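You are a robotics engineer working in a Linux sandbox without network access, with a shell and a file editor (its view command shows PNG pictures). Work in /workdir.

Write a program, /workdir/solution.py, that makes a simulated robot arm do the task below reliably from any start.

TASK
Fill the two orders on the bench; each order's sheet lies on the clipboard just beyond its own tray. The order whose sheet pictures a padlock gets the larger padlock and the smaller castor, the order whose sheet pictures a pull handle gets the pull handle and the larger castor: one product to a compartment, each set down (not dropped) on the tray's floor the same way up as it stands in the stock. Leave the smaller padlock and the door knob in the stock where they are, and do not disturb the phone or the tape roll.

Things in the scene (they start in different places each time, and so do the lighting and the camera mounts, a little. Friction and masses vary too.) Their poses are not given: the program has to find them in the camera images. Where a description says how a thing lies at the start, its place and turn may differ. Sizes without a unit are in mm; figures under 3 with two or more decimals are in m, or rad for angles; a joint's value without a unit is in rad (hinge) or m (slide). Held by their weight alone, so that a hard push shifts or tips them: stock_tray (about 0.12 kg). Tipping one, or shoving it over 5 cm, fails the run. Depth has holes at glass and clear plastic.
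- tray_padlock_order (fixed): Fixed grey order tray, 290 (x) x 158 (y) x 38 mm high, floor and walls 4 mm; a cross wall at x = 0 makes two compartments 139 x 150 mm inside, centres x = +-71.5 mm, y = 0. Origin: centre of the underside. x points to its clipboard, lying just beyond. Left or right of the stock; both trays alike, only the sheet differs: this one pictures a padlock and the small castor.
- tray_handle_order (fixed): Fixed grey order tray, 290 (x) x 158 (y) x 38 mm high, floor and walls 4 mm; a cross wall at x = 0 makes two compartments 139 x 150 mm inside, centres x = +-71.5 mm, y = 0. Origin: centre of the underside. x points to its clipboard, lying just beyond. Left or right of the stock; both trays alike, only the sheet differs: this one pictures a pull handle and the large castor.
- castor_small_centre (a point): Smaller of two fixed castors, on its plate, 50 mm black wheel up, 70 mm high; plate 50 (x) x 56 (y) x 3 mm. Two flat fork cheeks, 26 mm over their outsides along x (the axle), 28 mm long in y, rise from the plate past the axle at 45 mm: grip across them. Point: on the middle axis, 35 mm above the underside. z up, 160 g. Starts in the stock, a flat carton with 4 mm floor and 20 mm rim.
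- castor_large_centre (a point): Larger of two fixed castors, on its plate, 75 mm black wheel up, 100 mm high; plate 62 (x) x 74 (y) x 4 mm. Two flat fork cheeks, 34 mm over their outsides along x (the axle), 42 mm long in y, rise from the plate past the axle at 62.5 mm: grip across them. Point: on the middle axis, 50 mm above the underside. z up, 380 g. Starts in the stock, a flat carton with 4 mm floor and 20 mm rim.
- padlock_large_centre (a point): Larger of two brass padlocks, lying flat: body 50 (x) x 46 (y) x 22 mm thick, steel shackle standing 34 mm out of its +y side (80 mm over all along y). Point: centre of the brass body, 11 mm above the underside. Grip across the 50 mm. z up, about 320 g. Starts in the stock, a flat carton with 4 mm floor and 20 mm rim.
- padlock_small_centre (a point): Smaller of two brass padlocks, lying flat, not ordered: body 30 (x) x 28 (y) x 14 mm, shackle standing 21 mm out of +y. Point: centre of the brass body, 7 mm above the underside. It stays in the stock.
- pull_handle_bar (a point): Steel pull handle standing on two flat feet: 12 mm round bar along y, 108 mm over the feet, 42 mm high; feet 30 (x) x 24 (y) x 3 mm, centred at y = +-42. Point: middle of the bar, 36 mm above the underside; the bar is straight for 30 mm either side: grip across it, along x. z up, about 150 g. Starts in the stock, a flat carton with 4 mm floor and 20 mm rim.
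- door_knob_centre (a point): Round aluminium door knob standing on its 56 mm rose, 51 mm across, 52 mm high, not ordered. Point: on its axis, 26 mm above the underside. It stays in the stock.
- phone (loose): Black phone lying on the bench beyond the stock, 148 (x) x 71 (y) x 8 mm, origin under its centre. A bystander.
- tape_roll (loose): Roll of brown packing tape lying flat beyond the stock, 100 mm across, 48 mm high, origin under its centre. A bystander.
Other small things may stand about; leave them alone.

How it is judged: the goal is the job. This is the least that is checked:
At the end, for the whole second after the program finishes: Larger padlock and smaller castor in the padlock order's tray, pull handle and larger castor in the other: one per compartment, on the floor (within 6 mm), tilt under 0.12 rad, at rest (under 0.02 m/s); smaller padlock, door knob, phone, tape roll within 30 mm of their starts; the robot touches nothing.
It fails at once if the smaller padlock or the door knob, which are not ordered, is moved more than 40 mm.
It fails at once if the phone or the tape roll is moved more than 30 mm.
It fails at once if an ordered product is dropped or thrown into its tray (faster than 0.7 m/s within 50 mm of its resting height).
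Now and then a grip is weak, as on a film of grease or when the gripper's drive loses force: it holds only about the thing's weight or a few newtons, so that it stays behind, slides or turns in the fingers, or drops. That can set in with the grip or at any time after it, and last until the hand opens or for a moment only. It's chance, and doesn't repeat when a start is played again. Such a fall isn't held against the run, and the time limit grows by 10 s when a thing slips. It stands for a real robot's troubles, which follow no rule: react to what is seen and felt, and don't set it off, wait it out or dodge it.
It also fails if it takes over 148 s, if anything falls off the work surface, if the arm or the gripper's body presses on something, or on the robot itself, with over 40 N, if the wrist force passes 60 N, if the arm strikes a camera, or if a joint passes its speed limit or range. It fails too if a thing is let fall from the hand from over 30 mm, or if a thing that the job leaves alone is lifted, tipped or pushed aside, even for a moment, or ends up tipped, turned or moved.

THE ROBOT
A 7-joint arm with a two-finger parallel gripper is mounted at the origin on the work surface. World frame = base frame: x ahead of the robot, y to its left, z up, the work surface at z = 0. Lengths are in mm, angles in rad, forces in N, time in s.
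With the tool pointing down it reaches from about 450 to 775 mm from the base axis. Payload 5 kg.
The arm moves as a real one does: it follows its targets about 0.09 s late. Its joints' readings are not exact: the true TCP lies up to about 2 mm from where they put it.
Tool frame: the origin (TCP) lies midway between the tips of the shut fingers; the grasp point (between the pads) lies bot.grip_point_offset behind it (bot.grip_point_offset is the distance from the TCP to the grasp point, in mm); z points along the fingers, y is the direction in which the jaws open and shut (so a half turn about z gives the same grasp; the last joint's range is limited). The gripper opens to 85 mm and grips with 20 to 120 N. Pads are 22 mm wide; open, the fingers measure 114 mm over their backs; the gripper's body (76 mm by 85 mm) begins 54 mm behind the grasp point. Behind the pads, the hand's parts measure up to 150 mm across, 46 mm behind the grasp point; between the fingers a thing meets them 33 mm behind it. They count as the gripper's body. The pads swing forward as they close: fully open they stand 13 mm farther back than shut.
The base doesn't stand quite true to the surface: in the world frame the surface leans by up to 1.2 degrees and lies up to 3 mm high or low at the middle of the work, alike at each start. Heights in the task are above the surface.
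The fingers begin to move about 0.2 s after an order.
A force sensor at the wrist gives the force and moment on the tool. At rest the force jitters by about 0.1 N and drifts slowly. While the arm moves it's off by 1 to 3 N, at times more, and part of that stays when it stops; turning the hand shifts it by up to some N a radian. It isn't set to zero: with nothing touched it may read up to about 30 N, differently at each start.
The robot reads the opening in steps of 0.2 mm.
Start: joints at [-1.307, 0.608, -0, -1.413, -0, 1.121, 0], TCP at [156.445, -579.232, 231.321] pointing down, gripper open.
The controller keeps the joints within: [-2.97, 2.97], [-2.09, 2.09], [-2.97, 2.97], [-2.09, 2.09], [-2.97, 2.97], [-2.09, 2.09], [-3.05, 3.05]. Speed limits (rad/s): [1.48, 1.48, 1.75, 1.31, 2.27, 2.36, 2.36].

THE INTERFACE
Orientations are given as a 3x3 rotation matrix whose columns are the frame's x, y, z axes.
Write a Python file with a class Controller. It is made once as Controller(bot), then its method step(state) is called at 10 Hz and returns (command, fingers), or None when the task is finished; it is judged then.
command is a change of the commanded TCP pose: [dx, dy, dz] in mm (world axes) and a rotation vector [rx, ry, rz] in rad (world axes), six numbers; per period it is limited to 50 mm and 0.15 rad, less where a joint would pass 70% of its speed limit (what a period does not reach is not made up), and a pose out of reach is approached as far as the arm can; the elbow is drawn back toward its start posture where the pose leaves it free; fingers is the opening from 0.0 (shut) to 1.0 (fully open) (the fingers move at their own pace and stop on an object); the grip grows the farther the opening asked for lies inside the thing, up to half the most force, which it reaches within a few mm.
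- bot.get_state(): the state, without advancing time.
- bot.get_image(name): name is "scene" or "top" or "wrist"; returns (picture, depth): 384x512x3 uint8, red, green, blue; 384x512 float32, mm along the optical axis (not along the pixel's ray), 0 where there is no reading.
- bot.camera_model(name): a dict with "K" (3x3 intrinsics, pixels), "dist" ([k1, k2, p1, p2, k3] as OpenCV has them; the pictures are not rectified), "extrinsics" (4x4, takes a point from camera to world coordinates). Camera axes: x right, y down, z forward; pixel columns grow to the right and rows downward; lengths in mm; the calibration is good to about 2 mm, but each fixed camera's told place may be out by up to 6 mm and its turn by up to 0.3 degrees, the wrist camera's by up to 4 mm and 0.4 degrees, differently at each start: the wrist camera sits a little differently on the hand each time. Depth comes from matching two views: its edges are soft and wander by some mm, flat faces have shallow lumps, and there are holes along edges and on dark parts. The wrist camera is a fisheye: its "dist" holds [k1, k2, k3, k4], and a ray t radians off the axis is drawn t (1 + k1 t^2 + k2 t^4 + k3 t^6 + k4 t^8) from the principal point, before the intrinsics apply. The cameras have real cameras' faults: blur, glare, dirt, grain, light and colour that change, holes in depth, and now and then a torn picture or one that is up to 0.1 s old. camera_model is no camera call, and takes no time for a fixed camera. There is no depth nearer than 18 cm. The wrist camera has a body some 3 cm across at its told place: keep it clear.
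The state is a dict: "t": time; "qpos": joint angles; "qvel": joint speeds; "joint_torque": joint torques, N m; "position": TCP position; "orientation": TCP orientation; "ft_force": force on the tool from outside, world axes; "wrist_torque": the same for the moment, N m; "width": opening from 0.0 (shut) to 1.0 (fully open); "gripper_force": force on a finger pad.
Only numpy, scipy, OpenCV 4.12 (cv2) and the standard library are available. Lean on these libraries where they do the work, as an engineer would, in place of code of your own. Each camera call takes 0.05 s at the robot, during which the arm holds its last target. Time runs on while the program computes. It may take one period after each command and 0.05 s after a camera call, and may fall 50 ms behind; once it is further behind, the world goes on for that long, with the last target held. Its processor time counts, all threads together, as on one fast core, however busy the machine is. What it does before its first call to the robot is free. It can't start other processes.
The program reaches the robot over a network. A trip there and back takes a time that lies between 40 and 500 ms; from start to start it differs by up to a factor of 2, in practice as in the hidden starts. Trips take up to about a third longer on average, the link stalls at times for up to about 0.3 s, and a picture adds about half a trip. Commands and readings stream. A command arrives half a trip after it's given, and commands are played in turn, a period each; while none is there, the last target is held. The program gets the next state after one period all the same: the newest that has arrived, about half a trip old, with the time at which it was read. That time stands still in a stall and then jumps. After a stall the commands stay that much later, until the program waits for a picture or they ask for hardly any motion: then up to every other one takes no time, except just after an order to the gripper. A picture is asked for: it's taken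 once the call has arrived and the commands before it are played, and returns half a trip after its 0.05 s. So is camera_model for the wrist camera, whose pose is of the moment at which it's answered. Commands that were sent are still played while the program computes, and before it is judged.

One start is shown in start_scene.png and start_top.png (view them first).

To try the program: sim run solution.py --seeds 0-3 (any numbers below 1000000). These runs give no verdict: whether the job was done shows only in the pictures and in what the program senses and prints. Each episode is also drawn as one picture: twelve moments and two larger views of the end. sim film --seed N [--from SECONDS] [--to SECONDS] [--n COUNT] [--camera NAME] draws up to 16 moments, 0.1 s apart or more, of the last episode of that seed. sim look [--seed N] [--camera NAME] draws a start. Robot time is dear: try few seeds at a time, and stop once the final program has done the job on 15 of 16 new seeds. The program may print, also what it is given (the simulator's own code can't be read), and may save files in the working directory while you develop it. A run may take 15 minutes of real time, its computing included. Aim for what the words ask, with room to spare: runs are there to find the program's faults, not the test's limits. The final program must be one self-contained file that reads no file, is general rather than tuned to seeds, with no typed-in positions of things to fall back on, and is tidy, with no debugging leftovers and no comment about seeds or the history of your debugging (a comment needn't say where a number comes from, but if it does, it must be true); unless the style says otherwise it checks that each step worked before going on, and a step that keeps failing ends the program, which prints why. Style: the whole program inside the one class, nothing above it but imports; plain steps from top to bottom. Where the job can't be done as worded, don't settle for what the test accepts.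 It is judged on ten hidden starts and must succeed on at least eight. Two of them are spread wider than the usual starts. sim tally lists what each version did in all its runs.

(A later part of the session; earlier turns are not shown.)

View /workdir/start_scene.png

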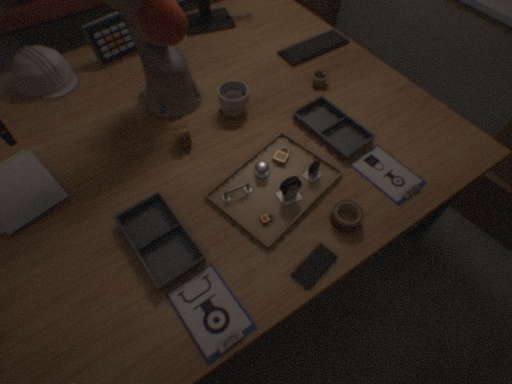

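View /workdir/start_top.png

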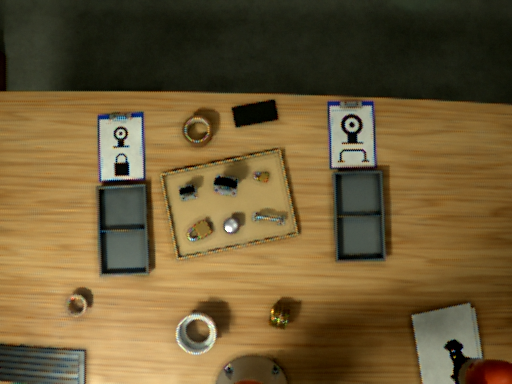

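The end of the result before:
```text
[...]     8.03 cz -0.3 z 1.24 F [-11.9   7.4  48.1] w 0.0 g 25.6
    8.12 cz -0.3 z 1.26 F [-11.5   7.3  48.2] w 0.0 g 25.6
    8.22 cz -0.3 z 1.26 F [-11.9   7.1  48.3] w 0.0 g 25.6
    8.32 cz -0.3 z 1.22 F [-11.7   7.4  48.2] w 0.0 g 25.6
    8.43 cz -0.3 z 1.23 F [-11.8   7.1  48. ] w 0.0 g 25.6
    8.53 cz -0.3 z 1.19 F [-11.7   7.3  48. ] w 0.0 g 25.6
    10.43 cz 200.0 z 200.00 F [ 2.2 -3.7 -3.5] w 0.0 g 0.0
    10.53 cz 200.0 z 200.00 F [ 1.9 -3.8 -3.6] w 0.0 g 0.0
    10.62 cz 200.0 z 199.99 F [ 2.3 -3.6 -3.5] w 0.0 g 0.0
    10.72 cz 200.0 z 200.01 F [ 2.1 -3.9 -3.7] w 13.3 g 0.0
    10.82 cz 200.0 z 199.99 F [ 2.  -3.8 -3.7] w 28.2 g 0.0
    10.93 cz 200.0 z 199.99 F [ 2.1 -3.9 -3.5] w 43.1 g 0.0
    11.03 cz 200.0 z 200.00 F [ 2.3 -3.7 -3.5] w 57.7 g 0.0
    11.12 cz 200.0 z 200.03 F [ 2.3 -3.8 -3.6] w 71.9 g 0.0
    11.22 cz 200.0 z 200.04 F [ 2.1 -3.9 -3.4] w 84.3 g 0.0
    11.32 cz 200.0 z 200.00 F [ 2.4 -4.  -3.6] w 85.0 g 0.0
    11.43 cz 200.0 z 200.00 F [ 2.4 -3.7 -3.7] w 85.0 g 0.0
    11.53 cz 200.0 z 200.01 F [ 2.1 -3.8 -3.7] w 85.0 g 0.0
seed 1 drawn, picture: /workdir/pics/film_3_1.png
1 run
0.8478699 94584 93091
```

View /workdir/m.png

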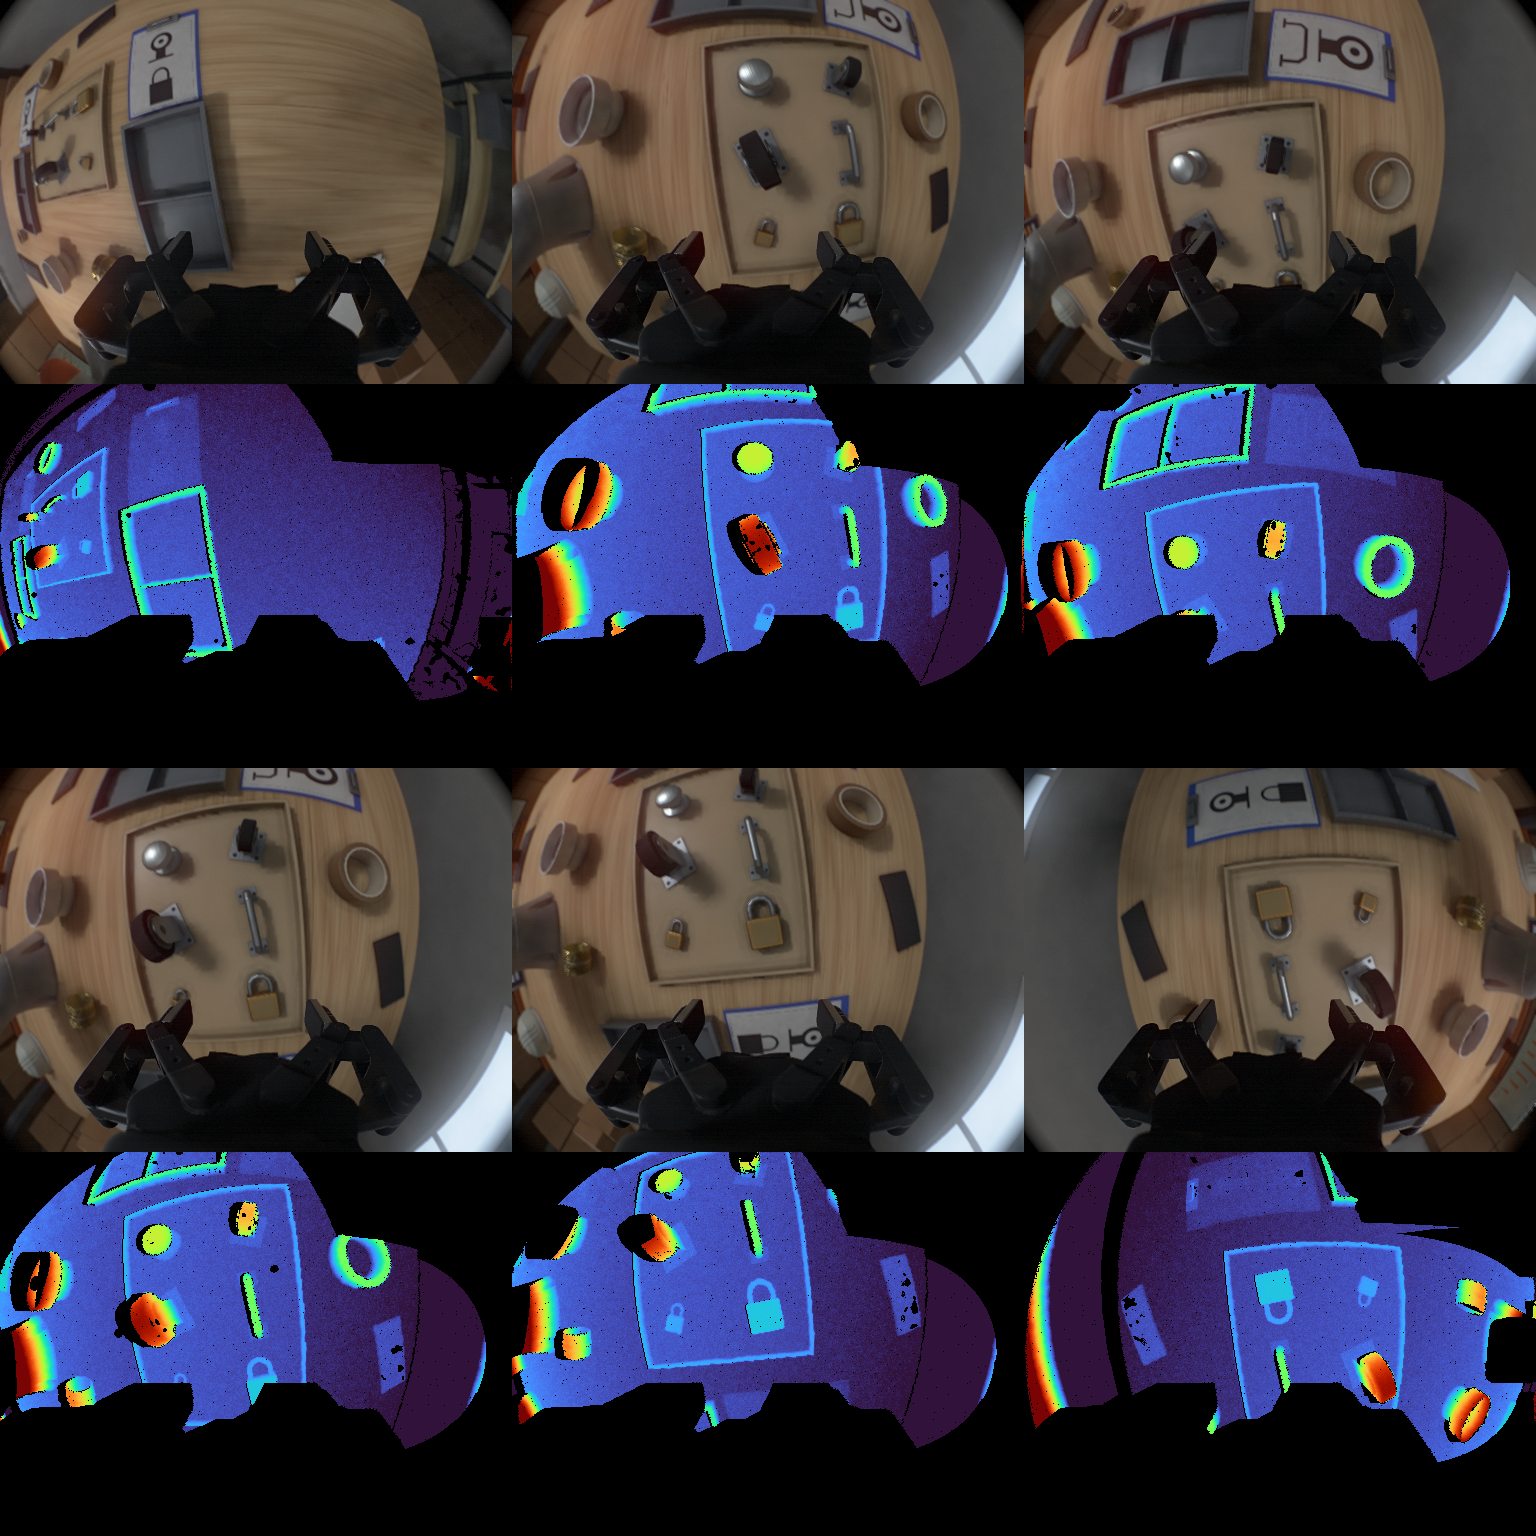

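```bash
cd /workdir; cat > solution.py <<'E'
import cv2
import numpy as np
from scipy.optimize import least_squares
from scipy.spatial.transform import Rotation


class Controller:
    """Fills the two orders. run() is the job from top to bottom; each yield is one control period.

    A hand pose is [x, y, z, yaw, lean about x, lean about y]; with no lean the fingers point down.
    A frame (tray or stock carton) is a dict with its pose [x, y, yaw], its size and its floor.
    """

    # top: height of the product; width: across the grip; grip: height of the grasp point;
    # radius: reach of its footprint. Shapes are boxes (centre, half sizes), wheels on an axle
    # along x (centre, radius, half width) and rods (corner points, radius).
    PRODUCTS = {
        "large castor": dict(
            order="handle", top=100, width=34, grip=73, radius=48,
            boxes=[((0, 0, 2), (31, 37, 2)), ((15.5, 0, 38), (1.5, 21, 34)), ((-15.5, 0, 38), (1.5, 21, 34))],
            wheels=[((0, 0, 62.5), 37.5, 13.5)], rods=[]),
        "small castor": dict(
            order="padlock", top=70, width=26, grip=44, radius=38,
            boxes=[((0, 0, 1.5), (25, 28, 1.5)), ((11.5, 0, 27), (1.5, 14, 25)), ((-11.5, 0, 27), (1.5, 14, 25))],
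            wheels=[((0, 0, 45), 25, 9.5)], rods=[]),
        "pull handle": dict(
            order="handle", top=42, width=12, grip=32, radius=56,
            boxes=[((0, 42, 1.5), (15, 12, 1.5)), ((0, -42, 1.5), (15, 12, 1.5))], wheels=[],
            rods=[([(0, -42, 6), (0, -42, 26), (0, -38, 33), (0, -30, 36),
                    (0, 30, 36), (0, 38, 33), (0, 42, 26), (0, 42, 6)], 6)]),
        "large padlock": dict(
            order="padlock", top=22, width=50, grip=23, radius=57,
            boxes=[((0, 0, 11), (25, 23, 11))], wheels=[],
            rods=[([(-15, 23, 11), (-15, 40, 11), (-10, 49, 11), (0, 53, 11),
                    (10, 49, 11), (15, 40, 11), (15, 23, 11)], 4)]),
    }
    TRAY = dict(half=(143, 77), height=38, cross_wall=True)      # to the middle of the walls
    STOCK = dict(half=(143, 203), height=22, cross_wall=False)
    COMPARTMENT_X = 71.5
    FULL_OPENING = 85.0
    LOOK_HEIGHT = 175.0      # TCP height for a close look: keeps the tallest product in depth range
    SURVEY_HEIGHT = 250.0
    SPEED, CARRY_SPEED, TURN_SPEED = 330.0, 260.0, 1.3
    YAW_RANGE = 2.8          # yaw either side of the radial direction that the last joint allows
    ATTEMPTS = 4

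    class Failure(Exception):
        """A step keeps failing: the program ends."""

    class Slip(Exception):
        """The product is no longer held properly."""

    def __init__(self, bot):
        self.bot = bot
        self.state = None
        self.pose = None                 # commanded hand pose
        self.opening = self.FULL_OPENING
        self.rays = {}
        self.camera_error = np.zeros(3)  # of the wrist camera, in the tool frame
        self.frames = []
        self.script = self.run()

    def step(self, state):
        self.state = state
        return next(self.script, None)

    # ------------------------------------------------------------------ the job

    def run(self):
        self.pose = self.measured_pose()
        self.camera_offset = self.state["orientation"].T @ (
            self.bot.camera_model("wrist")["extrinsics"][:3, 3] - self.state["position"])
        try:
            right, left, stock, overhead = self.find_trays_and_stock()
            yield from self.inspect_tray(right, overhead)
            yield from self.survey_stock(stock)
            yield from self.inspect_tray(left, overhead)
            trays = self.match_orders(right, left)
            yield from self.calibrate_wrist_camera()
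            for name, product in self.PRODUCTS.items():
                yield from self.deliver(name, trays[product["order"]])
            print("Both orders are filled.")
        except self.Failure as why:
            print(f"Stopped: {why}")
        yield from self.rise(self.LOOK_HEIGHT)
        yield from self.settle()

    def find_trays_and_stock(self):
        """Rough places of the two trays and the stock carton, from the overhead camera."""
        for _ in range(self.ATTEMPTS):
            view = self.capture("top", 3)
            points = view["points"]
            points = points[(np.hypot(points[:, 0], points[:, 1]) < 1000) & (points[:, 0] > 0)]
            points = np.c_[points[:, :2], self.heights(points, self.fit_plane(points[np.abs(points[:, 2]) < 40]))]
            self.frames, scores = [], []
            for kind in (self.TRAY, self.TRAY, self.STOCK):
                frame, score = self.search_frame(points, kind)
                points = points[self.wall_distance(points, frame) > 14]
                self.frames.append(frame)
                scores.append(score)
            right, left = sorted(self.frames[:2], key=lambda tray: tray["pose"][1])
            stock = self.frames[2]
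            if min(scores) > 0.15 and right["pose"][1] < stock["pose"][1] < left["pose"][1]:
                return right, left, stock, view
        raise self.Failure("the overhead camera does not show two trays with the stock between them")

    def inspect_tray(self, tray, overhead):
        """Measures a tray and its floor from close by, and reads its sheet."""
        x, y, yaw = tray["pose"]
        yaw = self.nearest_yaw(yaw + np.pi / 2, (x, y))
        for attempt in range(self.ATTEMPTS):
            view = yield from self.look_at((x, y), yaw, self.LOOK_HEIGHT + 20 * attempt)
            if self.refine_frame(tray, view):
                tray["padlock_score"] = self.read_sheet(view, tray) + self.read_sheet(overhead, tray)
                tray["free"] = [self.to_world(tray["pose"], (side * self.COMPARTMENT_X, 0)) for side in (1, -1)]
                return
        raise self.Failure("a tray could not be measured")

    def survey_stock(self, stock):
        """Finds the ordered products, and notes everything else that stands about."""
        x, y, yaw = stock["pose"]
        for attempt in range(self.ATTEMPTS):
            view = yield from self.look_at((x - 15, y + 20 * attempt), yaw, self.SURVEY_HEIGHT)
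            if not self.refine_frame(stock, view):
                continue
            things = self.find_things(view)
            stocked = [thing for thing in things if self.is_inside(thing["centre"], stock)]
            self.seen = {name: self.recognise(name, stocked) for name in self.PRODUCTS}
            if all(self.seen.values()):
                ordered = [id(item["thing"]) for item in self.seen.values()]
                self.bystanders = [thing for thing in things if id(thing) not in ordered]
                return
        raise self.Failure("not all ordered products were found in the stock")

    def match_orders(self, *trays):
        handle, padlock = sorted(trays, key=lambda tray: tray["padlock_score"])
        if padlock["padlock_score"] - handle["padlock_score"] < 0.15:
            raise self.Failure("the two order sheets cannot be told apart")
        return {"handle": handle, "padlock": padlock}

    def calibrate_wrist_camera(self):
        """The camera's mounting error turns with the hand: views from opposite sides reveal it."""
        name = "large padlock"
        item = self.seen[name]
        yaw = self.nearest_yaw(item["yaw"] + np.pi / 2, item["place"])
        places = []
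        for yaw in (yaw, yaw - np.copysign(np.pi, yaw - self.bearing(item["place"]))):
            item = yield from self.examine(name, yaw)
            places.append(item["place"])
        error = self.orientation(self.pose).T @ np.r_[(places[1] - places[0])[:2] / 2, 0]
        if np.linalg.norm(error) > 10:
            raise self.Failure("the wrist camera's views from two sides do not agree")
        self.camera_error = error

    def deliver(self, name, tray):
        """Moves one product to a free compartment of its tray and checks that it stands there."""
        target = tray["free"].pop(0)
        for _ in range(self.ATTEMPTS):
            item = self.seen[name]
            item = yield from self.examine(name, self.nearest_yaw(item["yaw"] + np.pi / 2, item["place"]))
            try:
                yield from self.pick(name, item)
                yield from self.carry(name, item, tray, target)
                yield from self.set_down(name, tray, target)
            except self.Slip as why:
                print(f"{name}: {why}")
                raise self.Failure("slip")
            yield from self.release(name)
            self.seen[name] = dict(item, place=np.r_[target, 0])
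            item = yield from self.examine(name, self.pose[3])
            if np.linalg.norm(item["place"][:2] - target) < 25:
                return
        raise self.Failure(f"the {name} could not be brought to its tray")

    def examine(self, name, yaw):
        """Measures a product with the camera straight above its last known place."""
        place = self.seen[name]["place"][:2]
        for attempt in range(self.ATTEMPTS):
            view = yield from self.look_at(place, yaw, self.LOOK_HEIGHT + 20 * attempt)
            near = [thing for thing in self.find_things(view) if np.linalg.norm(thing["centre"] - place) < 60]
            item = self.recognise(name, near)
            if item:
                self.seen[name] = item
                return item
        raise self.Failure(f"the {name} is not where it was last seen")

    def pick(self, name, item):
        product = self.PRODUCTS[name]
        x, y, floor = item["place"]
        yaw = self.nearest_yaw(item["yaw"] + np.pi / 2, (x, y))
        self.hold_height = product["grip"] - self.bot.grip_point_offset   # TCP over the product's underside
        self.opening = product["width"] + 22
        yield from self.move([x, y, floor + max(product["top"] + 25, 80), yaw, 0, 0])
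        yield from self.settle()
        yield from self.move([x, y, floor + self.hold_height, yaw, 0, 0], 150)
        yield from self.settle()
        self.opening = max(product["width"] - 12, 0)
        yield from self.wait_for_fingers()
        if abs(self.width() - product["width"]) > 3:
            raise self.Slip("the fingers did not close on it")

    def carry(self, name, item, tray, target):
        """Carries the product just clear of what stands on the way."""
        product = self.PRODUCTS[name]
        start = self.pose[:2].copy()
        standing = self.bystanders + [other["thing"] for key, other in self.seen.items() if key != name]
        tops = [self.floor_height(tray, target) + self.TRAY["height"] - 4]
        for thing in standing:
            if self.segment_distance(thing["points"][:, :2], start, target).min() < max(product["radius"], 45) + 12:
                tops.append(thing["floor"] + thing["top"])
        z = max(tops) + 16 + self.hold_height
        yaw = self.nearest_yaw(tray["pose"][2] + np.pi / 2, target)

        def watch():
            if self.width() < product["width"] - 9:
                raise self.Slip("it fell from the fingers")

        yield from self.move([*start, z, *self.pose[3:]], 180, watch)
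        yield from self.move([*target, z, yaw, 0, 0], self.CARRY_SPEED, watch)
        yield from self.settle()
        watch()

    def set_down(self, name, tray, target):
        """Lowers the product until the wrist feels the floor."""
        rest = self.floor_height(tray, target) + self.hold_height
        self.opening = self.width() - 1.0
        yield from self.move([*target, rest + 3, *self.pose[3:]], 80)
        yield from self.settle()
        free = self.state["ft_force"][2]
        while self.state["ft_force"][2] - free < 3:
            z = self.state["position"][2]
            if z < rest - 5:
                raise self.Slip("no floor was felt")
            pose = self.pose.copy()
            pose[2] = min(pose[2], z - 0.6)
            yield self.command(pose)

    def release(self, name):
        self.opening = self.PRODUCTS[name]["width"] + 22
        yield from self.wait_for_fingers()
        yield from self.rise(self.PRODUCTS[name]["top"] + 35)

    # ------------------------------------------------------------------ motion

    @staticmethod
    def orientation(pose):
        turn = Rotation.from_rotvec([pose[4], pose[5], 0]) * Rotation.from_rotvec([0, 0, pose[3]])
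        return turn.as_matrix() @ np.diag([1.0, -1.0, -1.0])

    def measured_pose(self):
        position, axes = self.state["position"], self.state["orientation"]
        lean = Rotation.align_vectors([axes[:, 2]], [[0, 0, -1]])[0]
        x_axis = lean.inv().apply(axes[:, 0].copy())
        near = self.bearing(position) if self.pose is None else self.pose[3]
        yaw = near + (self.bearing(x_axis) - near + np.pi) % (2 * np.pi) - np.pi
        return np.r_[position, yaw, lean.as_rotvec()[:2]]

    @staticmethod
    def bearing(vector):
        return np.arctan2(vector[1], vector[0])

    def nearest_yaw(self, yaw, place):
        """Of the yaws a half turn apart, the one nearest the present that the last joint allows."""
        options = yaw + np.pi * np.arange(-4, 5)
        options = options[np.abs(options - self.bearing(place)) < self.YAW_RANGE]
        return options[np.argmin(np.abs(options - self.pose[3]))]

    def width(self):
        return self.state["width"] * self.FULL_OPENING

    def command(self, pose):
        turn = Rotation.from_matrix(self.orientation(pose) @ self.orientation(self.pose).T).as_rotvec()
        shift = pose[:3] - self.pose[:3]
        self.pose = pose
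        return np.r_[shift, turn], float(np.clip(self.opening / self.FULL_OPENING, 0, 1))

    def move(self, goal, speed=SPEED, watch=None):
        """A straight move that speeds up and slows down smoothly; watch() is called each period."""
        start = self.pose.copy()
        way = np.array(goal, float) - start
        periods = 10 * max(np.linalg.norm(way[:3]) / speed, np.linalg.norm(way[3:]) / self.TURN_SPEED)
        shares = np.convolve(np.ones(int(periods) + 1), [1, 2, 2, 1])
        for share in np.cumsum(shares) / shares.sum():
            yield self.command(start + share * way)
            if watch:
                watch()

    def rise(self, z):
        if self.pose[2] < z - 1:
            yield from self.move([*self.pose[:2], z, *self.pose[3:]], 250)

    def settle(self):
        """Waits until the arm stands at the commanded pose; makes up for any motion it left out."""
        goal = self.pose.copy()
        for _ in range(self.ATTEMPTS):
            still_since = self.state["t"]
            while self.state["t"] - still_since < 1.2:
                error = np.abs(self.measured_pose() - goal)
                speed = np.abs(self.state["qvel"]).max()
                if error[:3].max() < 0.4 and error[3:].max() < 0.004 and speed < 0.03:
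                    return
                if speed > 0.01:
                    still_since = self.state["t"]
                yield self.command(self.pose)
            self.pose = self.measured_pose()
            yield from self.move(goal, 100)
        raise self.Failure(f"the arm cannot reach {goal[:3].round()}")

    def wait_for_fingers(self):
        """Waits until the fingers have reached the opening asked for, or stopped on something."""
        began, last = self.state["t"], self.state
        while self.state["t"] - began < 2.0:
            yield self.command(self.pose)
            if abs(self.width() - self.opening) < 1:
                return
            if self.state["t"] > last["t"]:
                stopped = abs(self.state["width"] - last["width"]) * self.FULL_OPENING < 0.3
                if stopped and self.opening < self.width() and self.state["gripper_force"] > 20:
                    return
                last = self.state

    def look_at(self, place, yaw, z):
        """Brings the wrist camera straight above a place and takes a view."""
        goal = np.array([*place, z, yaw, 0, 0])
        goal[:2] -= (self.orientation(goal) @ self.camera_offset)[:2]
        reach = np.hypot(*goal[:2])
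        goal[:2] *= np.clip(reach, 440, 760) / reach
        yield from self.move(goal)
        yield from self.settle()
        view = self.capture("wrist", 2)
        points = view["points"] - self.orientation(self.pose) @ self.camera_error
        view["points"] = points[np.linalg.norm(points[:, :2] - place, axis=1) < 300]
        view["plane"] = self.fit_plane(view["points"])
        return view

    # ------------------------------------------------------------------ vision

    def capture(self, camera, count):
        """Averages a few pictures; returns the grey picture and the depth as world points."""
        shots = [self.bot.get_image(camera) for _ in range(count)]
        model = self.bot.camera_model(camera)
        lens = cv2.fisheye if camera == "wrist" else cv2
        if camera not in self.rays:
            rows, columns = np.indices(shots[0][1].shape, dtype=float)
            pixels = np.stack([columns, rows], -1).reshape(-1, 1, 2)
            rays = lens.undistortPoints(pixels, model["K"], model["dist"])[:, 0]
            self.rays[camera] = np.c_[rays, np.ones(len(rays))]
        depths = np.array([depth.ravel() for _, depth in shots])
        readings = (depths > 0).sum(0)
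        depth = depths.sum(0) / np.maximum(readings, 1)
        good = (readings > 0) & (depths.max(0) - depth < 0.015 * depth)
        place = model["extrinsics"]
        points = (self.rays[camera][good] * depth[good, None]) @ place[:3, :3].T + place[:3, 3]
        grey = np.mean([cv2.cvtColor(picture, cv2.COLOR_RGB2GRAY) for picture, _ in shots], 0, dtype=np.float32)
        return dict(points=points, grey=grey, model=model, lens=lens)

    @staticmethod
    def fit_plane(points):
        """The dominant near-level plane z = a x + b y + c among the points."""
        points = points[::max(len(points) // 3000, 1)]
        terms = np.c_[points[:, :2], np.ones(len(points))]
        plane = np.array([0, 0, np.percentile(points[:, 2], 30)])
        for band in (15, 8, 5, 3, 2, 1.5, 1.5):
            close = np.abs(terms @ plane - points[:, 2]) < band
            plane = np.linalg.lstsq(terms[close], points[close, 2], rcond=None)[0]
        return plane

    @staticmethod
    def heights(points, plane):
        return points[:, 2] - points[:, :2] @ plane[:2] - plane[2]

    @staticmethod
    def floor_height(frame, place):
        return frame["floor"] @ [place[0], place[1], 1]

    @staticmethod
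    def to_local(pose, points):
        cos, sin = np.cos(pose[2]), np.sin(pose[2])
        return (np.asarray(points)[..., :2] - pose[:2]) @ np.array([[cos, -sin], [sin, cos]])

    @staticmethod
    def to_world(pose, points):
        cos, sin = np.cos(pose[2]), np.sin(pose[2])
        return np.asarray(points) @ np.array([[cos, sin], [-sin, cos]]) + pose[:2]

    @staticmethod
    def segment_distance(points, start, end):
        way = np.subtract(end, start)
        along = np.clip((points - start) @ way / max(way @ way, 1e-9), 0, 1)
        return np.linalg.norm(points - start - along[:, None] * way, axis=1)

    @staticmethod
    def box_distance(excess):
        """Signed distance to a box, given how far points exceed its half sizes along each axis."""
        return np.linalg.norm(np.maximum(excess, 0), axis=1) + np.minimum(excess.max(1), 0)

    def is_inside(self, points, frame, margin=0):
        return np.all(np.abs(self.to_local(frame["pose"], points)) < np.subtract(frame["half"], margin), axis=-1)

    def wall_distance(self, points, frame):
        """Level distance from points to the middle of a frame's nearest wall."""
        local = np.abs(self.to_local(frame["pose"], points))
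        distance = np.abs(self.box_distance(local - frame["half"]))
        if frame["cross_wall"]:
            distance = np.minimum(distance, np.hypot(local[:, 0], np.maximum(local[:, 1] - frame["half"][1], 0)))
        return distance

    def search_frame(self, points, kind):
        """Matches a frame's walls, at each turn, against a height map; returns the best and its score."""
        cell, reach = 5.0, np.hypot(*kind["half"]) + 25
        corner = points[:, :2].min(0)
        cells = np.round((points[:, :2] - corner) / cell).astype(int)
        total, count = np.zeros((2, *(cells.max(0) + 1)), np.float32)
        np.add.at(total, tuple(cells.T), np.clip(points[:, 2], -5, kind["height"] - 5))
        np.add.at(count, tuple(cells.T), 1)
        relief = total / np.maximum(count, 1)
        relief -= cv2.morphologyEx(cv2.blur(relief, (2, 2)), cv2.MORPH_OPEN, np.ones((7, 7)))
        side = int(reach / cell)
        grid = (np.indices((2 * side + 1, 2 * side + 1)).reshape(2, -1).T - side) * cell
        best = (-1, None)
        for yaw in np.arange(-0.8, 0.8, 0.03):
            distance = self.wall_distance(grid, dict(kind, pose=np.array([0, 0, yaw])))
            template = np.exp(-0.5 * (distance / 5) ** 2) - np.exp(-0.5 * (distance / 12) ** 2) * 5 / 12
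            template = (template / template.clip(0).sum()).reshape(2 * side + 1, -1).astype(np.float32)
            _, score, _, (column, row) = cv2.minMaxLoc(cv2.filter2D(relief, -1, template, borderType=cv2.BORDER_CONSTANT))
            if score > best[0]:
                best = (score, np.r_[corner + cell * np.array([row, column]), yaw])
        return dict(kind, pose=best[1]), best[0] / kind["height"]

    def refine_frame(self, frame, view):
        """Fits a frame's walls and floor to a wrist view; tells whether they were found."""
        points = view["points"]
        height = self.heights(points, view["plane"])
        rim = points[(np.abs(height - frame["height"] + 3) < 9) & (self.wall_distance(points, frame) < 25)]
        if len(rim) < 300:
            return False
        rim = rim[::len(rim) // 300]
        fit = least_squares(lambda pose: self.wall_distance(rim, dict(frame, pose=pose)), frame["pose"],
                            loss="cauchy", f_scale=3, x_scale=[1, 1, 0.01])
        if np.median(fit.fun) > 4:
            return False
        frame["pose"] = fit.x
        frame["floor"] = self.fit_plane(points[self.is_inside(points, frame) & (self.wall_distance(points, frame) > 15)])
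        return True

    def read_sheet(self, view, tray):
        """How much more the sheet beyond a tray looks like a padlock than like a pull handle."""
        along, across = np.meshgrid(np.arange(410, 140, -2.0), np.arange(90, -90, -2.0), indexing="ij")
        places = self.to_world(tray["pose"], np.c_[along.ravel(), across.ravel()])
        points = np.c_[places, places @ tray["floor"][:2] + tray["floor"][2]]
        model = view["model"]
        points = (points - model["extrinsics"][:3, 3]) @ model["extrinsics"][:3, :3]
        pixels = view["lens"].projectPoints(points[:, None], np.zeros(3), np.zeros(3), model["K"], model["dist"])[0]
        sheet = cv2.remap(view["grey"], pixels.reshape(*along.shape, 2).astype(np.float32), None, cv2.INTER_LINEAR)
        sheet /= cv2.morphologyEx(sheet, cv2.MORPH_CLOSE, np.ones((33, 33))) + 1    # evens out shade and glare

        padlock, handle = np.ones((48, 40), np.float32), np.ones((34, 60), np.float32)
        cv2.rectangle(padlock, (7, 21), (32, 43), 0, -1)
        cv2.polylines(padlock, [np.array([(11, 21), (11, 11), (15, 5), (24, 5), (28, 11), (28, 21)])], False, 0, 2)
        cv2.polylines(handle, [np.array([(8, 28), (8, 12), (14, 6), (45, 6), (51, 12), (51, 28)])], False, 0, 3)
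        for foot in (3, 46):
            cv2.line(handle, (foot, 28), (foot + 10, 28), 0, 2)
        padlock, handle = (cv2.matchTemplate(sheet, cv2.GaussianBlur(drawing, (0, 0), 1.2), cv2.TM_CCOEFF_NORMED).max()
                           for drawing in (padlock, handle))
        return padlock - handle

    def find_things(self, view):
        """Groups what stands above the floor, walls aside, into separate things."""
        points = view["points"]
        height = self.heights(points, view["plane"])
        low, raised, height = points[height < 7], points[height > 10], height[height > 10]
        keep = height < 160
        for frame in self.frames:
            keep &= (self.wall_distance(raised, frame) > 11) | (height > frame["height"] + 7)
        raised = raised[keep]
        if len(raised) == 0:
            return []
        cells = ((raised[:, :2] - raised[:, :2].min(0)) / 3).astype(int)
        grid = np.zeros(cells.max(0) + 1, np.uint8)
        grid[tuple(cells.T)] = 1
        labels = cv2.connectedComponents(cv2.dilate(grid, np.ones((3, 3))))[1][tuple(cells.T)]
        things = []
        for label in np.flatnonzero(np.bincount(labels) >= 40):
            part = raised[labels == label]
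            centre, size, angle = cv2.minAreaRect(part[:, :2].astype(np.float32))
            around = low[np.linalg.norm(low[:, :2] - centre, axis=1) < 62]
            floor = view["plane"] @ [*centre, 1]
            if len(around) > 50:
                floor += np.median(self.heights(around, view["plane"]))
            things.append(dict(points=part, centre=np.array(centre), angle=np.radians(angle), floor=floor,
                               top=np.percentile(part[:, 2], 97) - floor))
        return things

    def surface_distance(self, product, points):
        """Signed distance from points, given in a product's own frame, to its surface."""
        distances = [self.box_distance(np.abs(points - centre) - half) for centre, half in product["boxes"]]
        for centre, radius, half_width in product["wheels"]:
            x, y, z = (points - centre).T
            distances.append(self.box_distance(np.c_[np.abs(x) - half_width, np.hypot(y, z) - radius]))
        for corners, radius in product["rods"]:
            distances += [self.segment_distance(points, a, b) - radius for a, b in zip(corners, corners[1:])]
        return np.min(distances, axis=0)

    def recognise(self, name, things):
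        """The thing that best fits a product standing the right way up, with its place and yaw; or None."""
        product, best = self.PRODUCTS[name], None
        for thing in things:
            if abs(thing["top"] - product["top"]) > 6:
                continue
            points = thing["points"][::max(len(thing["points"]) // 300, 1)]

            def misfit(pose):
                return self.surface_distance(product, np.c_[self.to_local(pose, points), points[:, 2] - thing["floor"]])

            for quarter in range(4):
                fit = least_squares(misfit, [*thing["centre"], thing["angle"] + quarter * np.pi / 2],
                                    loss="soft_l1", x_scale=[1, 1, 0.03], max_nfev=20, ftol=1e-3)
                error = np.abs(fit.fun).clip(0, 8).mean()
                if error < (best["error"] if best else 2.5):
                    best = dict(place=np.r_[fit.x[:2], thing["floor"]], yaw=fit.x[2], error=error, thing=thing)
        return best
E
cat > off.py <<'E'
import pickle,numpy as np,time,cv2
from solution import Controller as C
class Bot:
    grip_point_offset=18.7
    def __init__(s,L): s.L=L;s.i=-1
    def get_image(s,n): s.i=(s.i+1)%len(s.L);r=s.L[s.i];return r['im'],r['d']
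    def camera_model(s,n): return s.L[0]['m']
def wv(c,L,place=None):
    c.bot=Bot(L);v=c.capture('wrist',len(L));p=v['points'];place=L[0]['m']['extrinsics'][:2,3]
    v['points']=p[np.linalg.norm(p[:,:2]-place,axis=1)<300];v['plane']=c.fit_plane(v['points']);return v
if __name__=='__main__':
  np.set_printoptions(precision=3,suppress=True)
  for k in (1,0):
    D=pickle.load(open(f'd/p{k}.pk','rb'));c=C(Bot(D[:3]));t=time.time()
    sf=c.search_frame
    def f(p,k):
        r=sf(p,k);print(r[0]['pose'],r[1]);return r
    c.search_frame=f
    r,l,s,ov=c.find_trays_and_stock();print(time.time()-t)
    v=wv(c,D[6:7]);print(c.refine_frame(r,v),r['pose'],r['floor'],c.read_sheet(v,r),c.read_sheet(ov,r))
    l['floor']=r['floor']*[0,0,0]+[0,0,5]
    v=wv(c,D[7:9]);print(c.read_sheet(v,l),c.read_sheet(ov,l));print(c.refine_frame(s,v),s['pose'],s['floor'])
    P=v['points'];h=c.heights(P,s['floor']);rim=P[(h>12)&(c.wall_distance(P,s)<12)];L=c.to_local(s['pose'],rim)
    print([np.median(L[sg*L[:,a]>s['half'][a]-12,a]) for a in (0,1) for sg in(1,-1)],np.percentile(c.heights(rim,s['floor']),90))
    t=time.time();T=c.find_things(v)
    for x in T:print(len(x['points']),x['centre'],x['floor'],x['top'])
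    for n in c.PRODUCTS:
        i=c.recognise(n,T);print(n,i and (i['place'],i['yaw'],i['error']))
    print(time.time()-t)
  Q=pickle.load(open('d/q.pk','rb'))
  v=wv(c,Q[:2]);print(c.refine_frame(r,v),r['pose'],c.floor_height(r,(510,-425)),c.read_sheet(v,r))
  for j in range(2,12,2):
    v=wv(c,Q[j:j+2]);T=c.find_things(v);print(Q[j]['tag'])
    for n in c.PRODUCTS:
        i=c.recognise(n,T);print('  ',n,i and (i['place'],round(i['yaw']%np.pi,3),round(i['error'],2),round(i['thing']['top'],1)))
E
python3 off.py
```

```text
[530.002 396.348  -0.11 ] 0.3921805181001362
[ 410.002 -378.652   -0.14 ] 0.39140959789878443
[585.002   1.348   0.13 ] 0.1881030256097967
0.7526073455810547
True [ 401.135 -377.127   -0.14 ] [-0.015  0.002 14.366] -0.3183263 -0.34218264
0.5158837 0.56441075
True [569.384  -1.22    0.112] [-0.014 -0.    14.055]
[np.float64(142.3941106980502), np.float64(-139.5364788233833), np.float64(198.81525284585422), np.float64(-200.5373733459192)] 16.0698759518747
483 [487.108 102.87 ] 7.5307945048514195 52.35251247310725
811 [507.175 -10.346] 7.191000756786863 23.1934343803923
350 [ 511.15 -129.79] 7.166954474920502 42.05602376608547
409 [624.411 129.08 ] 5.583042119325562 69.21551431302709
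985 [643.667  10.694] 5.501162230153712 99.21360810888842
233 [ 657.719 -114.025] 4.951206450864872 15.347586378821044
1577 [797.371 115.796] -0.7945287091864532 48.79688076287265
large castor (array([641.714,  10.686,   5.501]), np.float64(-0.03563041816228059), np.float64(1.3763576520923468))
small castor (array([626.549, 131.684,   5.583]), np.float64(2.904846340293303), np.float64(1.0374514795588148))
pull handle (array([ 515.569, -125.939,    7.167]), np.float64(0.4270010061699879), np.float64(1.102208348518471))
large padlock (array([511.562, -25.6  ,   7.191]), np.float64(0.2415374438571519), np.float64(0.6813278171240866))
0.1478269100189209
[450.008 424.065  -0.02 ] 0.40342172823454203
[ 435.008 -290.935    0.13 ] 0.36614709151418584
[575.008  84.065   0.1  ] 0.208592566576871
0.7395584583282471
True [ 438.427 -298.491    0.132] [-0.013  0.007 14.05 ] 0.44175684 0.4796535
-0.35091394 -0.3950241
True [573.834  77.91    0.093] [-0.016  0.004 13.884]
[np.float64(142.66126576764495), np.float64(-141.1640149213738), np.float64(200.29176316416286), np.float64(-201.50087371136573)] 16.139818377841895
468 [501.177 192.288] 7.377065126423876 52.605290947631374
1007 [504.981  67.96 ] 6.861568245964378 99.45260181166893
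195 [512.11  -60.165] 5.732225509656116 15.317642420862844
354 [635.501 210.769] 5.193683697682442 69.83529348770753
922 [659.44  -37.051] 3.5187579998223377 23.200465846237076
367 [645.632  86.669] 4.376709496109157 42.525765920825386
1429 [813.084 168.319] -1.866613038335263 48.9290080278635
91 [909.726   0.369] -4.735318889914424 11.18142823229481
large castor (array([508.409,  72.265,   6.862]), np.float64(3.5693409488755665), np.float64(0.8559040463579554))
small castor (array([636.827, 208.025,   5.194]), np.float64(6.128765911999744), np.float64(0.894754192653407))
pull handle (array([644.043,  84.246,   4.377]), np.float64(3.351472335652782), np.float64(0.8538057789881072))
large padlock (array([661.29 , -52.507,   3.519]), np.float64(0.1955562319937731), np.float64(0.6893630799947993))
0.12881135940551758
True [ 435.461 -299.926    0.136] 4.751670917584292 0.46344855
cl
   large castor (array([508.55 ,  64.585,   6.055]), np.float64(0.466), np.float64(0.73), np.float64(100.4))
   small castor (array([635.956, 200.674,   4.916]), np.float64(2.98), np.float64(0.7), np.float64(69.1))
   pull handle (array([643.533,  76.805,   4.279]), np.float64(0.202), np.float64(0.72), np.float64(42.4))
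   large padlock (array([660.767, -59.896,   3.978]), np.float64(0.199), np.float64(0.59), np.float64(23.0))
cs
   large castor None
   small castor (array([635.971, 199.403,   4.763]), np.float64(2.956), np.float64(0.75), np.float64(70.4))
   pull handle (array([642.991,  76.56 ,   4.524]), np.float64(0.204), np.float64(0.56), np.float64(42.4))
   large padlock None
h
   large castor (array([507.431,  64.971,   7.023]), np.float64(0.459), np.float64(0.87), np.float64(99.3))
   small castor (array([635.479, 200.597,   4.836]), np.float64(2.96), np.float64(0.83), np.float64(69.8))
   pull handle (array([643.177,  76.564,   4.377]), np.float64(0.205), np.float64(0.7), np.float64(42.5))
   large padlock (array([660.779, -59.835,   3.993]), np.float64(0.204), np.float64(0.65), np.float64(23.3))
p
   large castor None
   small castor None
   pull handle (array([643.498,  75.895,   4.419]), np.float64(0.193), np.float64(0.84), np.float64(42.3))
   large padlock (array([660.572, -59.298,   3.911]), np.float64(0.19), np.float64(0.61), np.float64(23.2))
p
   large castor (array([515.041,  71.05 ,   6.682]), np.float64(0.443), np.float64(0.7), np.float64(99.2))
   small castor None
   pull handle (array([651.146,  82.133,   4.305]), np.float64(0.204), np.float64(0.61), np.float64(42.7))
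   large padlock (array([668.296, -53.365,   3.668]), np.float64(0.179), np.float64(0.62), np.float64(23.1))
```

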